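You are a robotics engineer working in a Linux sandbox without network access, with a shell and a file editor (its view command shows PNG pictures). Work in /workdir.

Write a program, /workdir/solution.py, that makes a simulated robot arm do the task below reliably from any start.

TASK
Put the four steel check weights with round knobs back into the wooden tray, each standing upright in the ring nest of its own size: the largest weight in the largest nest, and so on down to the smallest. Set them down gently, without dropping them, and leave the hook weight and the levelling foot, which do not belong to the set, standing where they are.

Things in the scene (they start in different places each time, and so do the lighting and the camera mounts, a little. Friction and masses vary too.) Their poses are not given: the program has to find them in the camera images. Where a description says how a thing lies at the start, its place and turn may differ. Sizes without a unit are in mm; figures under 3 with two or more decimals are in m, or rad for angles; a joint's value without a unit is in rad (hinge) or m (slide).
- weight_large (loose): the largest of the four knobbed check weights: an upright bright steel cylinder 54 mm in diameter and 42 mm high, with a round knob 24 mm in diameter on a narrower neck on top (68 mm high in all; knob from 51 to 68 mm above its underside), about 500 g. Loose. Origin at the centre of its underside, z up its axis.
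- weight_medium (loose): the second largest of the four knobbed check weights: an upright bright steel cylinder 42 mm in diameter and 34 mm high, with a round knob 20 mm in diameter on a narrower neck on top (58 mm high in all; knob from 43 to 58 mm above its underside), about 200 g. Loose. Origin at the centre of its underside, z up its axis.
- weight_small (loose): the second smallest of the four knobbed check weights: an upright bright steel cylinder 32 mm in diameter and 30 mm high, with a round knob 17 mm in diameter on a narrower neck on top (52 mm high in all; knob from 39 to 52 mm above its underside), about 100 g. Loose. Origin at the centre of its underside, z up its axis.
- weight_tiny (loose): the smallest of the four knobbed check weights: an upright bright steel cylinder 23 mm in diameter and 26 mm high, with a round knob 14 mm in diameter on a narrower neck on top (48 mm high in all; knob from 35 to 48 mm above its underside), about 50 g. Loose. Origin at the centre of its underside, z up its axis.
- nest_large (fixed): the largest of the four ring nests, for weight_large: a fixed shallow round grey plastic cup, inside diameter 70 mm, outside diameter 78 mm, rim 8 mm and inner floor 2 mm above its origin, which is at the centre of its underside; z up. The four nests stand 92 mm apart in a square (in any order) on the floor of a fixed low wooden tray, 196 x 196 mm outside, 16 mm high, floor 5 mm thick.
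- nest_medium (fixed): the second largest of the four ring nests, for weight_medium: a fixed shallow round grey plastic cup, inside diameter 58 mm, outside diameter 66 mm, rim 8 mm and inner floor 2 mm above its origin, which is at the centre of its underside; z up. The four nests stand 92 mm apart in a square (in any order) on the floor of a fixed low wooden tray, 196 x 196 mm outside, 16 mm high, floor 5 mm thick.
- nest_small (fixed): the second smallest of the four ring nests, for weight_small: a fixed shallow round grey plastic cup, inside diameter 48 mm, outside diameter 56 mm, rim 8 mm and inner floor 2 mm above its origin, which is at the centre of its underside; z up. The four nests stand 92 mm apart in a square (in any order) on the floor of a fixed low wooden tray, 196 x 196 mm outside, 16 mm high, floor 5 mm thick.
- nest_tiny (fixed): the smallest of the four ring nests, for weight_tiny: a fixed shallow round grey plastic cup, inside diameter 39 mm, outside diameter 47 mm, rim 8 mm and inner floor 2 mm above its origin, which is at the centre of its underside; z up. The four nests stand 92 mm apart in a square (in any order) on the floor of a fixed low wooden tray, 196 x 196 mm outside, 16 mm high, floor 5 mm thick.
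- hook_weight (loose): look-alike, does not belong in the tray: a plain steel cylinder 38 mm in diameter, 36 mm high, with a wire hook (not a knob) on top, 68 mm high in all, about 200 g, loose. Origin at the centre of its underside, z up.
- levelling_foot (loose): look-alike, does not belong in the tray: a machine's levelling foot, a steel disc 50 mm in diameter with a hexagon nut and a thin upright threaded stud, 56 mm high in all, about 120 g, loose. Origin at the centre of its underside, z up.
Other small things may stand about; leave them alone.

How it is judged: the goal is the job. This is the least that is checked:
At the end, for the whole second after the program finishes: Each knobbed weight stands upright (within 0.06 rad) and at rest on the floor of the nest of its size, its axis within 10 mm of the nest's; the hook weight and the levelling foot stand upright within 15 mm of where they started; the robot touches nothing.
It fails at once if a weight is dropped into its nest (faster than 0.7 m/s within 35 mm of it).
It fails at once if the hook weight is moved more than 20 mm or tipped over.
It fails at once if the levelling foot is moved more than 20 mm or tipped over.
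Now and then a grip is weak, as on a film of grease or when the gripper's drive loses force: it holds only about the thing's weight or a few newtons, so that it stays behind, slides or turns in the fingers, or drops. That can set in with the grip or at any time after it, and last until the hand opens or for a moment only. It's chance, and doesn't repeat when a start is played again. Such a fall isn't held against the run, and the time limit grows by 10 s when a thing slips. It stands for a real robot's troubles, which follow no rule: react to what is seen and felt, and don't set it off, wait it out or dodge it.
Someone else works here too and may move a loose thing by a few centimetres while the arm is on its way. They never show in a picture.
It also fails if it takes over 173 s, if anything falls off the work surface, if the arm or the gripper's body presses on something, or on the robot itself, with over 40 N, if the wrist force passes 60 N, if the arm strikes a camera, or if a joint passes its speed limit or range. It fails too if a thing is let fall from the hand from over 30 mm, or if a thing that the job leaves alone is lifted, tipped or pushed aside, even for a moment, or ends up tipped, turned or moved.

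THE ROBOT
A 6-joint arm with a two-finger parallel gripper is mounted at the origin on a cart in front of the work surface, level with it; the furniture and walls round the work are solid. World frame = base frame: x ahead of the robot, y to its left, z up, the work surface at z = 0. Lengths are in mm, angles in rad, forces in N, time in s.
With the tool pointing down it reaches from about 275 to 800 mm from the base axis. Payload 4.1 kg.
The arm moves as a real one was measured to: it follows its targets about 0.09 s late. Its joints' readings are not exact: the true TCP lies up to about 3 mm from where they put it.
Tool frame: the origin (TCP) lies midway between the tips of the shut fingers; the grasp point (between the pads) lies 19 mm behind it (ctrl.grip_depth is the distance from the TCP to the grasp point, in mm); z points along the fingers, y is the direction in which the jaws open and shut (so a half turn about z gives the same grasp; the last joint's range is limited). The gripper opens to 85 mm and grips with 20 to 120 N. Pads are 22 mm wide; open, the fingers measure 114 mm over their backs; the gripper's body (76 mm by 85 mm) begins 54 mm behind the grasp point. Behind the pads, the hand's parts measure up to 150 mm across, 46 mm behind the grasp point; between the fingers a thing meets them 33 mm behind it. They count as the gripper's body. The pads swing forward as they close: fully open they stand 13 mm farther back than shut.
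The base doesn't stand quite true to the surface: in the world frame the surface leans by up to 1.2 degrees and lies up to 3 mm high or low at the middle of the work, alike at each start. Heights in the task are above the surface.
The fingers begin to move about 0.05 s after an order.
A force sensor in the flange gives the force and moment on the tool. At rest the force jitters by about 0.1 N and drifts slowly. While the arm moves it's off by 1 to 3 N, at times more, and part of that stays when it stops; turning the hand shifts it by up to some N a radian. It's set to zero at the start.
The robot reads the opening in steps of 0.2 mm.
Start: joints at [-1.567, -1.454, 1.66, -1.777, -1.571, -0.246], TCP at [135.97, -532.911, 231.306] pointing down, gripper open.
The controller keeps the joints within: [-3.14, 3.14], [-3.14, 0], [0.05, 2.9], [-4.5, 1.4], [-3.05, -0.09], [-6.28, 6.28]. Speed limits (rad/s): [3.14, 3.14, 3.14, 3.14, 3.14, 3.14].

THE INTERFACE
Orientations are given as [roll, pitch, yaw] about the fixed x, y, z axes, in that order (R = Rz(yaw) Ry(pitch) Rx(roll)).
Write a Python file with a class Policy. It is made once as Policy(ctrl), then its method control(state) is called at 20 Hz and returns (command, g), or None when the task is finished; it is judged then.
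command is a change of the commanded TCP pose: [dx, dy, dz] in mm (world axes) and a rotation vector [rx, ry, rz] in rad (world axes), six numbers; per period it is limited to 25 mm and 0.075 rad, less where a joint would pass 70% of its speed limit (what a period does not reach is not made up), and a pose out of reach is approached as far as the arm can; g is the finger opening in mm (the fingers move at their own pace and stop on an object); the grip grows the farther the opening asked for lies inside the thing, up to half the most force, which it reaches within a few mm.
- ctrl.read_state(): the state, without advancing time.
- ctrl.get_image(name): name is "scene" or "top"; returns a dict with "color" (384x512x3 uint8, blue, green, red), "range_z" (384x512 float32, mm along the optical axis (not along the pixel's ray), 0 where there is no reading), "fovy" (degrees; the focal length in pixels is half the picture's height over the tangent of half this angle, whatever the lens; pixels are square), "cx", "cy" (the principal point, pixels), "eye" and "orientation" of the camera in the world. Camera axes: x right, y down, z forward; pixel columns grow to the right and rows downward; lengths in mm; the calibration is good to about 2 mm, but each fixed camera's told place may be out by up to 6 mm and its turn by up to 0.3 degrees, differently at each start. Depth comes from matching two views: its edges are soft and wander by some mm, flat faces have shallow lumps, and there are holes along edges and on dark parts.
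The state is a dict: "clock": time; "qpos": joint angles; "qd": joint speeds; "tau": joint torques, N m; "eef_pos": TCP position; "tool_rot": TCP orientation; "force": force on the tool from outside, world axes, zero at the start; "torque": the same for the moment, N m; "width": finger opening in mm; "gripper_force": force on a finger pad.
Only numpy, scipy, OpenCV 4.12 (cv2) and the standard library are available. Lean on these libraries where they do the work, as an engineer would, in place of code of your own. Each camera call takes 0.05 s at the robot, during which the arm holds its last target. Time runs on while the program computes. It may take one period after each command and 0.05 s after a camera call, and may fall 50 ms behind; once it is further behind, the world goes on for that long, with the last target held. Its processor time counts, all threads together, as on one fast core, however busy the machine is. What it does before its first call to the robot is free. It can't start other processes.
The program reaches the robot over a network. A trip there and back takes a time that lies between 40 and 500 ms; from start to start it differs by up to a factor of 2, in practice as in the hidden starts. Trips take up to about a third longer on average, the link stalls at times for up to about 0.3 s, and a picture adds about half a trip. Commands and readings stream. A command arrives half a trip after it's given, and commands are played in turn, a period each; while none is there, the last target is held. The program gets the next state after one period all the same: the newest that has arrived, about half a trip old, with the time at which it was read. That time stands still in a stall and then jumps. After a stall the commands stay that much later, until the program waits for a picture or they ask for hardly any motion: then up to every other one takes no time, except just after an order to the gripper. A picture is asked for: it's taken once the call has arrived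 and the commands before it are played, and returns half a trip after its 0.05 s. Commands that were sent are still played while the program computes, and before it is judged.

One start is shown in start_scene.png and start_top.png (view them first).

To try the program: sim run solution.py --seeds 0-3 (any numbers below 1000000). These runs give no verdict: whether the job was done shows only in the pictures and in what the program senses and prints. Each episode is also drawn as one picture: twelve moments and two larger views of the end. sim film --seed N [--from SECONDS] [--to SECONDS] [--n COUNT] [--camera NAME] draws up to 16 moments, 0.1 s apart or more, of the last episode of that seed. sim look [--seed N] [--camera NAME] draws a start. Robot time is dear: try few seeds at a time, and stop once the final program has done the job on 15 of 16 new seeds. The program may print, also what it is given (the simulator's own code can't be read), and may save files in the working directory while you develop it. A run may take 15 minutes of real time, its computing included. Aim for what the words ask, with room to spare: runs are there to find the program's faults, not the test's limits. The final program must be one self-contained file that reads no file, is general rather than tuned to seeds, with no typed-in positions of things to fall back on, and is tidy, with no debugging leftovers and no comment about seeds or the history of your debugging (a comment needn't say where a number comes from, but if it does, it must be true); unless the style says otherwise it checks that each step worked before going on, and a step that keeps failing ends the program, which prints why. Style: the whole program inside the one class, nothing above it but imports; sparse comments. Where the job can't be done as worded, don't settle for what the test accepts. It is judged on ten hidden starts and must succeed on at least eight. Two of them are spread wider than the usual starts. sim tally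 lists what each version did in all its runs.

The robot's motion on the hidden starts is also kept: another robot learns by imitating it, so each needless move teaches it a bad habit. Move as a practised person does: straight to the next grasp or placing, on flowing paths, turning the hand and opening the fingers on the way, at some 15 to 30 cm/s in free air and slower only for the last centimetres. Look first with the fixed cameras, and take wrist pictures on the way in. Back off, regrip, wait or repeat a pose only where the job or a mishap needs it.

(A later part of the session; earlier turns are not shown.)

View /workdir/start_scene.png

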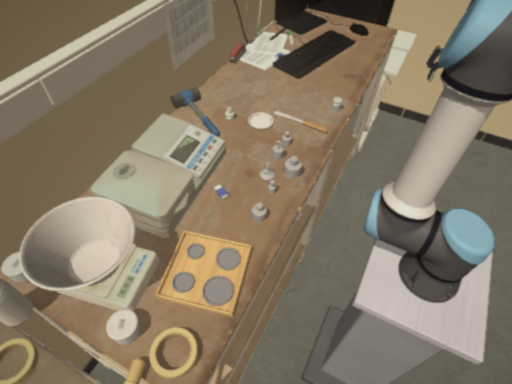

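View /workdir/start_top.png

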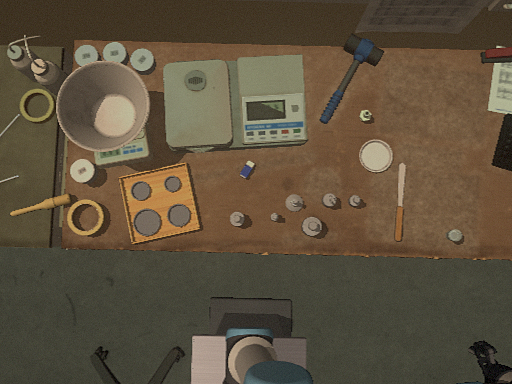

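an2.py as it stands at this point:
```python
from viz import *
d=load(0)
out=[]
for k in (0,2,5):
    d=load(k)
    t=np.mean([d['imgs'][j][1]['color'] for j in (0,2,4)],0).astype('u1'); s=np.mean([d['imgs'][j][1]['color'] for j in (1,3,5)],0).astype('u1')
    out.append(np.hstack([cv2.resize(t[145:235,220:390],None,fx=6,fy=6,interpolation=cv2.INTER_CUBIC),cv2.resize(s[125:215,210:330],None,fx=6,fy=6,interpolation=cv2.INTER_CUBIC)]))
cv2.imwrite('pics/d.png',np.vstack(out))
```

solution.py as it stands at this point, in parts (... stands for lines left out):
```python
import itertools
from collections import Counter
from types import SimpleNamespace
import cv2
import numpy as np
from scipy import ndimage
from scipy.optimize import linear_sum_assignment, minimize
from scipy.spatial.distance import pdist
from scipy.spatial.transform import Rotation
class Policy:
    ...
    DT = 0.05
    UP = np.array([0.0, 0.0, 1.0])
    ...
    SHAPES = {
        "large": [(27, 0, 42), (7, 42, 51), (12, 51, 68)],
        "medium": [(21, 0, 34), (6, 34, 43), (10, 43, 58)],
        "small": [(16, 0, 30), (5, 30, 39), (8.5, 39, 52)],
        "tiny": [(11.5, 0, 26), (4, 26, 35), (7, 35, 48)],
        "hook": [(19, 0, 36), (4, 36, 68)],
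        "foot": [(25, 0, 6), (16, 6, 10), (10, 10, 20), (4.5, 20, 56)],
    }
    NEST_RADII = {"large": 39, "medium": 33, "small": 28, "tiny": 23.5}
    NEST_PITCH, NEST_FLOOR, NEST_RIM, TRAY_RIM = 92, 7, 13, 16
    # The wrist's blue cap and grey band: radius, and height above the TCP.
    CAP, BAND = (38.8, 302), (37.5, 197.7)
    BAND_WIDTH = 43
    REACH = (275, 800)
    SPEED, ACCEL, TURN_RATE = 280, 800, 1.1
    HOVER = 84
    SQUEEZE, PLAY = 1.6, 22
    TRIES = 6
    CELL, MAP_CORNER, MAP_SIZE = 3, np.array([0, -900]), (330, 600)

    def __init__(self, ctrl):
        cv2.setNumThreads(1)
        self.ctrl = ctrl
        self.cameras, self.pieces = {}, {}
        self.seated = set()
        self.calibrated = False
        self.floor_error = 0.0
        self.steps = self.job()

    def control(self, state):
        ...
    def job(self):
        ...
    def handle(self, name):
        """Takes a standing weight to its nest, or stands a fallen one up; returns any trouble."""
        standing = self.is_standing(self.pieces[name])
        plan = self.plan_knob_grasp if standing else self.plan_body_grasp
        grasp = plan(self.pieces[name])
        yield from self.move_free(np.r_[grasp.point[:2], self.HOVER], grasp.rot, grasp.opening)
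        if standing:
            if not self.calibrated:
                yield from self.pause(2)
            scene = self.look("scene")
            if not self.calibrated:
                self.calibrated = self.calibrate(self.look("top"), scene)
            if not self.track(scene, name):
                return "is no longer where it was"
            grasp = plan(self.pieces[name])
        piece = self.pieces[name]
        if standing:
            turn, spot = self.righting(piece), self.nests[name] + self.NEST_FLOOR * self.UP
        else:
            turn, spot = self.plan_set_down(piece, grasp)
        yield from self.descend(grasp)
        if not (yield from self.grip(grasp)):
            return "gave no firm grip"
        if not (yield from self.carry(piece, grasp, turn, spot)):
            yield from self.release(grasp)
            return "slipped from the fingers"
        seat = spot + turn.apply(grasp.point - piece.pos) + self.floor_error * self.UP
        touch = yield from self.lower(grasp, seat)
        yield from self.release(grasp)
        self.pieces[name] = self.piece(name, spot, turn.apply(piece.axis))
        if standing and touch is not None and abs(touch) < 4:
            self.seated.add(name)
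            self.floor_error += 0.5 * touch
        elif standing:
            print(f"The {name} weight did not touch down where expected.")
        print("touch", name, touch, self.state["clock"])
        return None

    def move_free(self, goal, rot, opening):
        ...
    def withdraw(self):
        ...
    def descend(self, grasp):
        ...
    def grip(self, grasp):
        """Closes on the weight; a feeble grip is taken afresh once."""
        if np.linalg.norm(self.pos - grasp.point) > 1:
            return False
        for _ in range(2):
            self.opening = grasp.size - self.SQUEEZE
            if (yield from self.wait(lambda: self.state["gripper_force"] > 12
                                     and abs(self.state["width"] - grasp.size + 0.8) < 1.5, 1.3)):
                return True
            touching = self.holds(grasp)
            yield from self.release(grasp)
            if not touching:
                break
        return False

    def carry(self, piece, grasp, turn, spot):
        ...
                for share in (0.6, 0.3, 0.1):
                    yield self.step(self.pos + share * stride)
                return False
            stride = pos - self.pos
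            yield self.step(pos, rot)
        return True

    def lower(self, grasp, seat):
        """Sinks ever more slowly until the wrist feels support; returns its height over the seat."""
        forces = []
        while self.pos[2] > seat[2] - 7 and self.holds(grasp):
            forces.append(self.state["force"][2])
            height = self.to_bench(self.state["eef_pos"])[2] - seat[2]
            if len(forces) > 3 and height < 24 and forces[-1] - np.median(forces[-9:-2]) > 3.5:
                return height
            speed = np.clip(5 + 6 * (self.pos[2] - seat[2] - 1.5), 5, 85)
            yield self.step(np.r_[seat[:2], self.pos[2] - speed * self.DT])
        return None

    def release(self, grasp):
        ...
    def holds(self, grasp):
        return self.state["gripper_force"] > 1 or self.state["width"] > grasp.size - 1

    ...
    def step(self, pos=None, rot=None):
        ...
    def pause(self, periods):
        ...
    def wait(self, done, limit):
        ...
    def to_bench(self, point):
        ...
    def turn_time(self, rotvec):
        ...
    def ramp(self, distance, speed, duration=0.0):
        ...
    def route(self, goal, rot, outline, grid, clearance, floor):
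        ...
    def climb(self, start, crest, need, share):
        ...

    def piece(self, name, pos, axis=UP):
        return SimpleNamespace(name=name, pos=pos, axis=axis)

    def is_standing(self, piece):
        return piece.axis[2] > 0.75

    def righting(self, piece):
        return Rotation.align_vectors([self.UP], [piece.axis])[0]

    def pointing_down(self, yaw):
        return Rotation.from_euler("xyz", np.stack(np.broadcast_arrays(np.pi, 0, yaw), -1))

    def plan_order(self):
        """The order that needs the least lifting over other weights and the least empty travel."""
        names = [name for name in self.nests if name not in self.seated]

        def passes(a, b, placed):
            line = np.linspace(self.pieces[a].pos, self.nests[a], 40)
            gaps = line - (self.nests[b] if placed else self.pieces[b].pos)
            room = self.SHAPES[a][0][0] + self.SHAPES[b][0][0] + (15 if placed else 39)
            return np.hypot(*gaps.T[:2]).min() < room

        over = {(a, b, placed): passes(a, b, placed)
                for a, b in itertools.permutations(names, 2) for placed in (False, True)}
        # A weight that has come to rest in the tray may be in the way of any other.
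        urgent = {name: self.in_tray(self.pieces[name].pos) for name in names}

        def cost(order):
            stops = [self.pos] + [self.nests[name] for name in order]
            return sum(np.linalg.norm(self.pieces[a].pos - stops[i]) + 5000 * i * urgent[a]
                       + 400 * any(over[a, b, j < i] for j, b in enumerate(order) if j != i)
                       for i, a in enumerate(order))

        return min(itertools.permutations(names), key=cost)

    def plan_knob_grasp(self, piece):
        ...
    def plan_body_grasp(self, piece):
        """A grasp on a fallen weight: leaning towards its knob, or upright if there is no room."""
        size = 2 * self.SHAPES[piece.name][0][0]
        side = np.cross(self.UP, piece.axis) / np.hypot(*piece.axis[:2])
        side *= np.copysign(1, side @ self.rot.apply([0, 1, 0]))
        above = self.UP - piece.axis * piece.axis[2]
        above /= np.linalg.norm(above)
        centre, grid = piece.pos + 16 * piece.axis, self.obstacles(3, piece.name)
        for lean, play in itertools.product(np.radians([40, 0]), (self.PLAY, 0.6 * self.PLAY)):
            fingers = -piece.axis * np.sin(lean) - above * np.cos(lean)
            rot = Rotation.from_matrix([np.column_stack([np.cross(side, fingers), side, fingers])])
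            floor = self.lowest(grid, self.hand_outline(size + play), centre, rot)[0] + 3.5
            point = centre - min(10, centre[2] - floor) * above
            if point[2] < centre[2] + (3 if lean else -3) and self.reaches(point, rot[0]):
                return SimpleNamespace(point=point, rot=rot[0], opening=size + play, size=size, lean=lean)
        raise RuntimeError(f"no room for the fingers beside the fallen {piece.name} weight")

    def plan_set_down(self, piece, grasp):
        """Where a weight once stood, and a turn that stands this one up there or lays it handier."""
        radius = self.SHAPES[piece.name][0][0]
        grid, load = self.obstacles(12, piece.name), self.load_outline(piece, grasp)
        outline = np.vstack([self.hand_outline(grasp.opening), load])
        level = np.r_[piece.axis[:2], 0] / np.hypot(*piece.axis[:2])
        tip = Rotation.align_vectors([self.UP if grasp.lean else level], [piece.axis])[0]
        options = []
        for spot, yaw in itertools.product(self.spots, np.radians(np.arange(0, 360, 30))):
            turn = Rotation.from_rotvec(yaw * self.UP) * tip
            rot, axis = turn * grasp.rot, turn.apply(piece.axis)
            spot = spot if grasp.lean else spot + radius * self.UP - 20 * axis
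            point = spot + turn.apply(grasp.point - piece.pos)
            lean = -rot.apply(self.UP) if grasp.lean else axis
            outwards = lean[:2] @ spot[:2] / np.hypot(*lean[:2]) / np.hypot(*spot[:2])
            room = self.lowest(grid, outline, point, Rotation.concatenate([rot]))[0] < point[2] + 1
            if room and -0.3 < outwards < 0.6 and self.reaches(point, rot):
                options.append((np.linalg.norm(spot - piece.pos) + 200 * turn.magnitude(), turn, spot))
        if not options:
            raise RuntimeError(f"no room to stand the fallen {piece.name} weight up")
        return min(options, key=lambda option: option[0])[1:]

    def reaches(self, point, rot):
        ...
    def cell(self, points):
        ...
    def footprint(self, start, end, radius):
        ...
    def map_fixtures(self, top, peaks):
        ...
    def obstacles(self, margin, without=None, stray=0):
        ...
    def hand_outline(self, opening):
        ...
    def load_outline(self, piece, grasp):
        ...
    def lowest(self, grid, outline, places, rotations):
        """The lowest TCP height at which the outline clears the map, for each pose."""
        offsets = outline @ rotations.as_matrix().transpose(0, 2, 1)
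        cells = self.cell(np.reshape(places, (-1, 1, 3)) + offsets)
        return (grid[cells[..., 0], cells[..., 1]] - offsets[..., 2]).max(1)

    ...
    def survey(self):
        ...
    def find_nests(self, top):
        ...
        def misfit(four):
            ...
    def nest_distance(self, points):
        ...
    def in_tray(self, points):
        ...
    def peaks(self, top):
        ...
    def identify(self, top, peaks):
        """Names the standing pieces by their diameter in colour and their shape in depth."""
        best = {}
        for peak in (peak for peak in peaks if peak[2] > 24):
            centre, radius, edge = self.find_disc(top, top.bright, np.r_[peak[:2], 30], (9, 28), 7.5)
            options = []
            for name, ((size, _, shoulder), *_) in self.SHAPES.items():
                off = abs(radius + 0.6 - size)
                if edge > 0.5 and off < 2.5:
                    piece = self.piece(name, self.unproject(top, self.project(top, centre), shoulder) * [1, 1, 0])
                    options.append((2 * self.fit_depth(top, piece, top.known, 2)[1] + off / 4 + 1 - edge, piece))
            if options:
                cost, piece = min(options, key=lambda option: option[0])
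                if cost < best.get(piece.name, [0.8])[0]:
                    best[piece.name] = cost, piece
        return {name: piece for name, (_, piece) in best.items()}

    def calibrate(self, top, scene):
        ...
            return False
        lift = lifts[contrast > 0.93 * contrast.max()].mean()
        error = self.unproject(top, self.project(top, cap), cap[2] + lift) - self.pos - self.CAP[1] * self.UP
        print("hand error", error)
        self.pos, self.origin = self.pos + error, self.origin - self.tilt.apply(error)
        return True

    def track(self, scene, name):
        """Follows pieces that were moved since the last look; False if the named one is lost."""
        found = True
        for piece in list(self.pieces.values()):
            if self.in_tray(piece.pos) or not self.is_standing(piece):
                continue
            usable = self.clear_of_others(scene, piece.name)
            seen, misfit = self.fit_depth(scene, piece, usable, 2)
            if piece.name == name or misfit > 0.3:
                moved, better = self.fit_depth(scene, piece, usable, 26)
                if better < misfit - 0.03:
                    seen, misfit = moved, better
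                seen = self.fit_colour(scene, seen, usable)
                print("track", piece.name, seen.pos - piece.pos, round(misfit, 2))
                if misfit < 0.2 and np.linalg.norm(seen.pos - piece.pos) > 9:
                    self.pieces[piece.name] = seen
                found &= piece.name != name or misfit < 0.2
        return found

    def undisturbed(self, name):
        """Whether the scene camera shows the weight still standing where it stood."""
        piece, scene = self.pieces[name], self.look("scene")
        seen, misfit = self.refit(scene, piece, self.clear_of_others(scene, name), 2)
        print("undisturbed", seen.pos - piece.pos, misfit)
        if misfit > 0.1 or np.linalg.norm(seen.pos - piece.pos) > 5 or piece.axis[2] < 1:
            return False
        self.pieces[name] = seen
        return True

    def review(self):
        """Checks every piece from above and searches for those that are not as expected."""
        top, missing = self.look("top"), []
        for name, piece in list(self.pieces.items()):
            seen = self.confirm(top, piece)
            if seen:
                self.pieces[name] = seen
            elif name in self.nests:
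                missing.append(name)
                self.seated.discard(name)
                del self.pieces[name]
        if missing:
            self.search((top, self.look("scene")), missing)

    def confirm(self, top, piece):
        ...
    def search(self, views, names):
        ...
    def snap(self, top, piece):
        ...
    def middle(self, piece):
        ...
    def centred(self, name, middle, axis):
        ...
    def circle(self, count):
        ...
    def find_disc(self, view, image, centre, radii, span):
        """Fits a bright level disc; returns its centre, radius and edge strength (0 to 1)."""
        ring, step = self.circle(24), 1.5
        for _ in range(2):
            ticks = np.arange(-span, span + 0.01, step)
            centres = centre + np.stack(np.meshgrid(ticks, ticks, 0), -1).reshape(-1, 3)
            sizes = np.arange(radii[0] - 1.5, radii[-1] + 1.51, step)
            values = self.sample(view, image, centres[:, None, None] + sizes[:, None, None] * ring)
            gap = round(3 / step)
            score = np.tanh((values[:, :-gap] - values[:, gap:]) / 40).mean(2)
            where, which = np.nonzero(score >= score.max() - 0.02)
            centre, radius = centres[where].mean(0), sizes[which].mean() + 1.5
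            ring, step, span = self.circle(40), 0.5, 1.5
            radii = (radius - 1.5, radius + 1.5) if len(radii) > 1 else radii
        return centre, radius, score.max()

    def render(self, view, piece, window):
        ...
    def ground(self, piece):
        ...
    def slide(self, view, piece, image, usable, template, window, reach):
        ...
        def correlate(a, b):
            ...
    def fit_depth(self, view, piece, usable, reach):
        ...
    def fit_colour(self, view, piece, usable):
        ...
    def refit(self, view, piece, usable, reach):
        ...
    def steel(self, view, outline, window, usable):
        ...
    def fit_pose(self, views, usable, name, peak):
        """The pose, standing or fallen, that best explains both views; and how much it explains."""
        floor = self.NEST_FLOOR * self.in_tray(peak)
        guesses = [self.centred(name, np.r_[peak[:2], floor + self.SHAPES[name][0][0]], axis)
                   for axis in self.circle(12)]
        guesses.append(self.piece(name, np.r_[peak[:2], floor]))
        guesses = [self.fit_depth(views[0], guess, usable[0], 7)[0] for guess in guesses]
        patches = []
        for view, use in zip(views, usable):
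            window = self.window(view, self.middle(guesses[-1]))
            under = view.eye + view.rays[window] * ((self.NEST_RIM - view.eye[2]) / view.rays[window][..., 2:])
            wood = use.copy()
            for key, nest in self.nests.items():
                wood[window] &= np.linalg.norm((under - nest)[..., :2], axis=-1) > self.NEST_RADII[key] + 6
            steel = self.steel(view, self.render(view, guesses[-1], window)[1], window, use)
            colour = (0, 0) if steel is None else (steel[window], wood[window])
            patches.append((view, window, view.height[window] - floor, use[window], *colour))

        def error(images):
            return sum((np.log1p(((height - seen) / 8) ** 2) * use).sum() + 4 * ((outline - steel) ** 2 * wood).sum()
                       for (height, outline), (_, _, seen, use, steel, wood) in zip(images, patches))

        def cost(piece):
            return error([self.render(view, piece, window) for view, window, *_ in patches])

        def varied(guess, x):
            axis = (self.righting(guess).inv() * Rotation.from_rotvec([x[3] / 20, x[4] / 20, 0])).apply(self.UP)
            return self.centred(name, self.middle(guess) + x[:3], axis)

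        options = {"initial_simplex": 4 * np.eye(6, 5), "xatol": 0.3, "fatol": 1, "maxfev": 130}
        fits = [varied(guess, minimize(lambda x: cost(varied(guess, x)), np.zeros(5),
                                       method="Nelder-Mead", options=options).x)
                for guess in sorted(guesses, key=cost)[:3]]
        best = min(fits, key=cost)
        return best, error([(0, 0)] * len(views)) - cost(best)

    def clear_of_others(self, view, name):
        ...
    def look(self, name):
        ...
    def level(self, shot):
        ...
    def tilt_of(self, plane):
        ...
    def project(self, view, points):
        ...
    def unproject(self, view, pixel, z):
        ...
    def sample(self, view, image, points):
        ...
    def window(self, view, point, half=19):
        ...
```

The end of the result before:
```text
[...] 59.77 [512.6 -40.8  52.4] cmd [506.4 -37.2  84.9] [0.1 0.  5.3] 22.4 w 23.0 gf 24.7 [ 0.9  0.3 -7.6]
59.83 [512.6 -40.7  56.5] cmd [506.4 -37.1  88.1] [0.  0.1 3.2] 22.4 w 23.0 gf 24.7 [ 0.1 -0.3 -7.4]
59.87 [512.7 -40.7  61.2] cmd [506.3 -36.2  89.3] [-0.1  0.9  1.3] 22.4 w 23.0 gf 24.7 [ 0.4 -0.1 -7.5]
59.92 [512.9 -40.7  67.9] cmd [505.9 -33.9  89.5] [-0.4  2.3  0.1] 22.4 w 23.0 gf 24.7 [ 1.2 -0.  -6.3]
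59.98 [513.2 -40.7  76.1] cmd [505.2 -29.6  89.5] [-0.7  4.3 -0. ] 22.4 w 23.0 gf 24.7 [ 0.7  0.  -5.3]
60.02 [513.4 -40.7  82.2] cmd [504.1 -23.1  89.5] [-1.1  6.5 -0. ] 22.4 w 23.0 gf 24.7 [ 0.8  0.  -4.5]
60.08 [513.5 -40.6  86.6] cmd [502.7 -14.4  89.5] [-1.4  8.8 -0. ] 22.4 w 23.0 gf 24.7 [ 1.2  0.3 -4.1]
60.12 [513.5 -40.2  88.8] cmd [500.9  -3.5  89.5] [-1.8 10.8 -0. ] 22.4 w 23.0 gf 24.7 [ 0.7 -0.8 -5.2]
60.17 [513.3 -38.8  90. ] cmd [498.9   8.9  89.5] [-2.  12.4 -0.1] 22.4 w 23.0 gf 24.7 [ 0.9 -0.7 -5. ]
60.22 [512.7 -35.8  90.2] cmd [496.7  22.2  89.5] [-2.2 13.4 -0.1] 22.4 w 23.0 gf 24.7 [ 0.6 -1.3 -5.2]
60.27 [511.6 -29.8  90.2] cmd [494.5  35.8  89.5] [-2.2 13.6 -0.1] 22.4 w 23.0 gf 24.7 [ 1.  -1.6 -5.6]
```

```bash
cd /workdir; python3 - <<'E'
s=open('solution.py').read()
def rep(a,b):
    global s
    assert s.count(a)==1,(s.count(a),a); s=s.replace(a,b)
rep("    SQUEEZE, PLAY = 1.6, 22\n","    # A light squeeze lets the knob slide, rather than load the wrist, if a weight lands early.\n    SQUEEZE, PLAY = 1.3, 22\n")
rep('''self.state["gripper_force"] > 12
                                     and abs(self.state["width"] - grasp.size + 0.8) < 1.5''','''self.state["gripper_force"] > 9
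                                     and abs(self.state["width"] - grasp.size + 0.5) < 1.5''')
rep('self.state["width"] > grasp.size - 1\n','self.state["width"] > grasp.size - self.SQUEEZE / 2\n')
rep("        self.floor_error = 0.0\n","        self.floor_error = 0.0\n        self.scene_error = np.zeros(3)\n")
a=s.index("        if standing:\n            if not self.calibrated"); b=s.index("        yield from self.descend(grasp)")
s=s[:a]+'''        sighting = standing and not self.calibrated
        if sighting:
            yield from self.pause(2)
        scene = self.look("scene")
        if sighting:
            self.calibrated = self.calibrate(self.look("top"), scene)
        if not self.track(scene, name):
            return "is no longer where it was"
        piece = self.pieces[name]
        grasp = plan(piece)
        turn, spot = (self.plan_seating if standing else self.plan_set_down)(piece, grasp)
'''+s[b:]
rep("touch = yield from self.lower(grasp, seat)","touch = yield from self.lower(grasp, seat, 1.5 if self.on_bench(piece) else 6)")
rep("def lower(self, grasp, seat):","def lower(self, grasp, seat, doubt):")
rep("(self.pos[2] - seat[2] - 1.5), 5, 85)","(self.pos[2] - seat[2] - doubt), 5, 85)")
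rep("while self.pos[2] > seat[2] - 7 and","while self.pos[2] > seat[2] - 5 - doubt and")
rep("            self.floor_error += 0.5 * touch\n","            self.floor_error += 0.5 * touch * self.on_bench(piece)\n")
rep('''    def righting(self''','''    def on_bench(self, piece):
        return piece.axis[2] == 1 and not self.in_tray(piece.pos)

    def righting(self''')
rep('''        # A weight that has come to rest in the tray may be in the way of any other.
        urgent = {name: self.in_tray(self.pieces[name].pos) for name in names}
''','''        # A weight astray in the tray is in the way; one lying elsewhere gains room by waiting.
        urgent = {name: 1 if self.in_tray(self.pieces[name].pos) else self.is_standing(self.pieces[name]) - 1
                  for name in names}
''')
rep("for lean, play in itertools.product(np.radians([40, 0]), (self.PLAY, 0.6 * self.PLAY)):","for lean, play in itertools.product(np.radians([40, 0]), self.PLAY * np.array([1, 0.6, 0.35])):")
rep('''    def plan_set_down(''','''    def plan_seating(self, piece, grasp):
        """The weight's nest, and the least turn that leaves the hand room there."""
        spot = self.nests[piece.name] + self.NEST_FLOOR * self.UP
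        outline = self.hand_outline(grasp.opening)
        for margin in (12, 3):
            grid = self.obstacles(margin, piece.name)
            for yaw in np.radians(sorted(range(-90, 91, 15), key=abs)):
                turn = Rotation.from_rotvec(yaw * self.UP) * self.righting(piece)
                point = spot + turn.apply(grasp.point - piece.pos)
                if self.lowest(grid, outline, point, turn * grasp.rot)[0] < point[2] - 3:
                    return turn, spot
        raise RuntimeError(f"no room for the hand at the {piece.name} nest")

    def plan_set_down(''')
rep("rotations.as_matrix().transpose(0, 2, 1)","rotations.as_matrix().reshape(-1, 3, 3).transpose(0, 2, 1)")
rep("Rotation.concatenate([rot])","rot")
rep("Rotation.from_matrix([np.column_stack([np.cross(side, fingers), side, fingers])])","Rotation.from_matrix(np.column_stack([np.cross(side, fingers), side, fingers]))")
rep("self.reaches(point, rot[0])","self.reaches(point, rot)"); rep("rot=rot[0], opening","rot=rot, opening")
a=s.index("    def track("); b=s.index("    def review(")
s=s[:a]+'''    def track(self, scene, name):
        """Follows pieces that were moved since the last look; False if the named one is lost."""
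        found = True
        for piece in [piece for piece in self.pieces.values() if piece.name not in self.seated]:
            usable = self.clear_of_others(scene, piece.name)
            seen, misfit = self.fit_depth(scene, piece, usable, 2)
            if self.on_bench(piece) and (piece.name == name or misfit > 0.3):
                moved, better = self.fit_depth(scene, piece, usable, 26)
                if better < min(misfit - 0.03, 0.2):
                    seen, misfit = moved, better
                shift = self.fit_colour(scene, seen, usable).pos - piece.pos
                print("track", piece.name, shift, round(misfit, 2))
                if misfit < 0.2 and np.linalg.norm(shift) > 9:
                    self.pieces[piece.name] = self.piece(piece.name, piece.pos + shift - self.scene_error)
                elif piece.name == name and misfit < 0.1:
                    self.scene_error = shift
            if piece.name == name:
                found = misfit < (0.2 if self.on_bench(piece) else 0.35)
        return found

    def undisturbed(self, name):
        """Whether the scene camera shows the weight still standing where it stood."""
        piece = self.pieces[name]
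        if not self.on_bench(piece):
            return False
        scene = self.look("scene")
        seen, misfit = self.refit(scene, piece, self.clear_of_others(scene, name), 2)
        pos = seen.pos - self.scene_error
        print("undisturbed", pos - piece.pos, misfit)
        if misfit > 0.1 or np.linalg.norm(pos - piece.pos) > 6:
            return False
        self.pieces[name] = self.piece(name, pos)
        return True

'''+s[b:]
rep("colour = (0, 0) if steel is None else","colour = (0, np.zeros(1)) if steel is None else")
rep("np.tanh((values[:, :-gap] - values[:, gap:]) / 40).mean(2)","np.tanh((values[:, :-gap] - values[:, gap:]) / 40).clip(-0.2).mean(2)")
rep("if edge > 0.5 and off < 2.5:","if edge > 0.4 and off < 2.5:")
rep("[0.8])[0]","[0.9])[0]")
rep("        return {name: piece for name, (_, piece) in best.items()}","        self.dbg = best\n        return {name: piece for name, (_, piece) in best.items()}")
open('solution.py','w').write(s)
E
mkdir -p d3; cat > cap2.py <<'E'
import pickle
class Policy:
    def __init__(s,c): s.c=c
    def control(s,st):
        d={'state':st,'imgs':[(n,s.c.get_image(n)) for n in('top','scene')]}
        k='%.2f'%d['imgs'][0][1]['eye'][0]; print(k); pickle.dump(d,open(f'/workdir/d3/{k}.pkl','wb'))
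E
sim run cap2.py --seeds 100-139 | grep -v -E "peaks|printed" | paste - - | awk '{print $2,$NF}' > keys.txt; cat keys.txt | tr '\n' ' '
cat > off3.py <<'E'
import pickle,time,glob,cv2,numpy as np
from solution import Policy
from scipy.spatial.distance import pdist
np.set_printoptions(precision=1,suppress=True,linewidth=190)
class C:
    def __init__(s,ims): s.ims=ims
    def get_image(s,n): return s.ims[n]
tiles=[]
for f in sorted(glob.glob('d3/*.pkl'))+['data/006.pkl']:
    d=pickle.load(open(f,'rb')); p=Policy(C(dict(d['imgs'][:2]))); p.state=d['state']; im=cv2.resize(d['imgs'][0][1]['color'],None,fx=1.3,fy=1.3)
    try:
        p.survey(); T=p.look('top'); o=[]
        for n in p.plan_order():
            pc=p.pieces[n]; g=p.plan_knob_grasp(pc); t,sp=p.plan_seating(pc,g); p.rot=t*g.rot; p.pieces[n]=p.piece(n,sp); p.seated.add(n)
            o.append('%s %d/%d/%d'%(n[0],np.degrees(g.rot.as_euler('xyz')[2]-p.home_yaw),g.opening-g.size,np.degrees(t.magnitude())))
        print(f[3:-4],' '.join('%.2f'%p.dbg.get(n,[9])[0] for n in p.SHAPES),'gap %d'%pdist([v[1].pos for v in p.dbg.values()]).min(),o)
        for n,(c,pc) in p.dbg.items(): cv2.putText(im,n[0].upper(),tuple((p.project(T,pc.pos)*1.3+[9,-6]).astype(int)),0,.45,(0,255,0),1)
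        for n,q in p.nests.items(): cv2.putText(im,n[0].upper(),tuple((p.project(T,q)*1.3+[-4,4]).astype(int)),0,.45,(0,0,255),1)
    except RuntimeError as e: print(f,'FAIL',e)
    tiles.append(im[160:350,110:590])
cv2.imwrite('pics/d.png',np.vstack([np.hstack(tiles[i:i+4]) for i in range(0,40,4)]))
E
OMP_NUM_THREADS=1 python3 off3.py
```

View /workdir/pics/d.png

```text
100: 418.77 101: 430.55 102: 456.33 103: 436.08 104: 425.00 105: 436.85 106: 416.12 107: 426.56 108: 428.53 109: 428.97 110: 426.54 111: 455.95 112: 429.36 113: 460.55 114: 435.92 115: 433.44 116: 451.56 117: 457.53 118: 445.08 119: 429.73 120: 447.53 121: 415.61 122: 425.56 123: 431.35 124: 440.32 125: 453.44 126: 454.47 127: 452.08 128: 438.17 129: 441.61 130: 441.03 131: 421.03 132: 446.97 133: 445.18 134: 453.90 135: 427.12 136: 444.29 137: 425.43 138: 440.67 139: 461.32 run run 415.61 0.23 0.26 0.29 0.43 0.37 0.50 gap 57 ['m 0/22/0', 't 0/22/0', 'l 0/22/0', 's 0/22/0']
416.12 0.32 0.27 0.30 0.32 9.00 0.41 gap 87 ['l 0/22/0', 't 0/22/0', 'm 0/22/0', 's 0/22/0']
418.77 0.13 0.19 0.34 0.28 0.20 0.45 gap 66 ['l 0/22/0', 'm 0/22/0', 't 14/22/0', 's 14/22/0']
421.03 0.25 0.12 0.18 0.51 0.23 0.33 gap 61 ['s 0/22/0', 't 0/22/0', 'm 0/22/0', 'l 0/22/0']
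425.00 0.18 0.23 0.22 0.39 0.28 0.54 gap 72 ['l 0/22/0', 'm 0/22/14', 's 0/22/0', 't 0/22/0']
425.43 0.11 0.08 0.15 0.26 0.11 0.30 gap 81 ['m 0/22/0', 's 0/22/0', 't 0/22/0', 'l 0/22/0']
425.56 0.19 0.18 0.17 0.32 0.26 0.82 gap 76 ['t 0/22/0', 'm 0/22/0', 's 0/22/0', 'l 0/22/0']
426.54 0.33 0.17 0.28 0.38 0.30 0.31 gap 77 ['s 0/22/0', 'l 0/22/0', 'm 0/22/0', 't 0/22/0']
426.56 0.22 0.16 0.13 0.37 0.23 0.29 gap 66 ['l 0/22/0', 's 0/22/0', 'm 0/22/0', 't 0/22/0']
427.12 0.28 0.33 0.28 0.37 0.38 0.37 gap 80 ['m 0/22/0', 't 0/22/0', 's 0/22/0', 'l 0/22/0']
428.53 0.19 0.17 0.20 0.30 0.35 0.47 gap 80 ['m 0/22/0', 'l 0/22/0', 't 0/22/14', 's -14/22/0']
428.97 0.12 0.13 0.19 0.21 0.16 0.50 gap 69 ['l 0/22/0', 'm 0/22/0', 's 0/22/14', 't -14/22/0']
429.36 0.24 0.18 0.21 0.30 0.29 0.42 gap 64 ['l 0/22/0', 's 0/22/0', 't 0/22/0', 'm 0/22/0']
429.73 0.09 0.10 0.19 0.23 0.10 0.53 gap 67 ['l 0/22/0', 's 0/22/0', 'm 0/22/29', 't -15/22/0']
430.55 0.09 0.15 0.18 0.27 0.25 0.31 gap 65 ['s 0/22/0', 'l 0/22/0', 'm 0/22/0', 't 0/22/0']
431.35 0.38 0.38 0.38 0.28 0.29 0.31 gap 79 ['t 0/22/0', 's 0/22/0', 'm 0/22/0', 'l 0/22/0']
433.44 0.20 0.20 0.16 0.35 0.19 0.46 gap 74 ['l 0/22/0', 't 0/22/0', 's 0/22/0', 'm 0/22/0']
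435.92 0.11 0.13 0.15 0.25 0.15 0.32 gap 60 ['t 0/22/0', 's 0/22/0', 'l 0/22/0', 'm 0/22/0']
436.08 0.18 0.16 0.18 0.17 0.18 0.39 gap 69 ['t 0/22/0', 'm 0/22/0', 's 0/22/0', 'l 0/22/0']
436.85 0.15 0.25 0.22 0.36 0.16 0.38 gap 55 ['t 0/22/0', 'l 0/22/29', 'm -14/22/0', 's -14/22/0']
438.17 0.16 0.13 0.28 0.28 0.23 0.42 gap 69 ['s 0/22/0', 't 0/22/0', 'm 0/22/0', 'l 0/22/0']
440.32 0.16 0.13 0.12 0.25 0.22 0.32 gap 80 ['t 0/22/0', 'm 0/22/0', 'l 0/22/0', 's 0/22/0']
440.67 0.17 0.17 0.27 0.54 0.25 0.39 gap 97 ['l 0/22/0', 'm 0/22/0', 't 0/22/0', 's 0/22/0']
441.03 0.14 0.16 0.17 0.34 0.29 0.32 gap 80 ['l 0/22/0', 's 0/22/0', 't 0/22/0', 'm 0/22/0']
441.61 0.15 0.16 0.20 0.32 0.26 0.50 gap 78 ['m 0/22/0', 't 0/22/0', 's 0/22/0', 'l 0/22/0']
444.29 0.12 0.23 0.23 0.30 0.22 0.51 gap 68 ['t 0/22/0', 's 0/22/0', 'l 0/22/0', 'm 0/22/0']
445.08 0.19 0.21 0.27 0.25 0.24 0.51 gap 81 ['m 0/22/45', 't 0/22/0', 'l 0/22/0', 's 0/22/0']
445.18 0.26 0.26 0.22 0.34 0.34 0.26 gap 82 ['t 0/22/0', 's 0/22/0', 'l 0/22/0', 'm 0/22/0']
446.97 0.26 0.24 0.29 0.30 0.21 0.40 gap 81 ['l 0/22/0', 's 0/22/0', 't -14/22/0', 'm 0/22/0']
447.53 0.17 0.15 0.19 0.21 0.14 0.37 gap 67 ['m 0/22/0', 'l 0/22/0', 's 0/22/0', 't 0/22/0']
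451.56 0.18 0.16 0.21 0.35 0.20 0.69 gap 79 ['m 0/22/0', 's 0/22/0', 't 0/22/0', 'l 0/22/0']
452.08 0.18 0.18 0.21 0.28 0.33 0.51 gap 72 ['l 0/22/0', 'm 0/22/0', 's 0/22/0', 't 0/22/0']
453.44 0.14 0.14 0.19 0.22 0.16 0.40 gap 86 ['l 0/22/0', 'm 0/22/0', 't 0/22/0', 's 0/22/0']
453.90 0.16 0.16 0.24 0.38 0.23 0.44 gap 72 ['s 0/22/0', 'm 0/22/0', 'l 0/22/0', 't 0/22/0']
454.47 0.19 0.17 0.25 0.16 0.17 0.40 gap 78 ['l 0/22/0', 'm 0/22/0', 's 0/22/0', 't 0/22/0']
455.95 0.29 0.33 0.48 0.39 0.33 0.48 gap 70 ['m 0/22/0', 's 59/22/0', 'l 30/22/0', 't 14/22/0']
456.33 0.25 0.23 0.23 0.35 0.27 0.47 gap 67 ['l 0/22/0', 's 0/22/0', 't 0/22/0', 'm 0/22/0']
457.53 0.26 0.24 0.25 0.31 0.29 0.34 gap 62 ['m 0/22/0', 's 0/22/0', 'l 0/22/0', 't 0/22/0']
460.55 0.19 0.10 0.25 0.28 0.14 0.41 gap 67 ['m 0/22/0', 's 0/22/0', 't 0/22/0', 'l 0/22/0']
461.32 0.18 0.21 0.23 0.22 0.24 0.45 gap 75 ['t 0/22/0', 's 0/22/0', 'm 0/22/0', 'l 0/22/0']
a/006 0.14 0.20 0.18 0.25 0.18 0.75 gap 97 ['s 0/22/0', 'l 0/22/0', 'm 0/22/0', 't 0/22/0']
```

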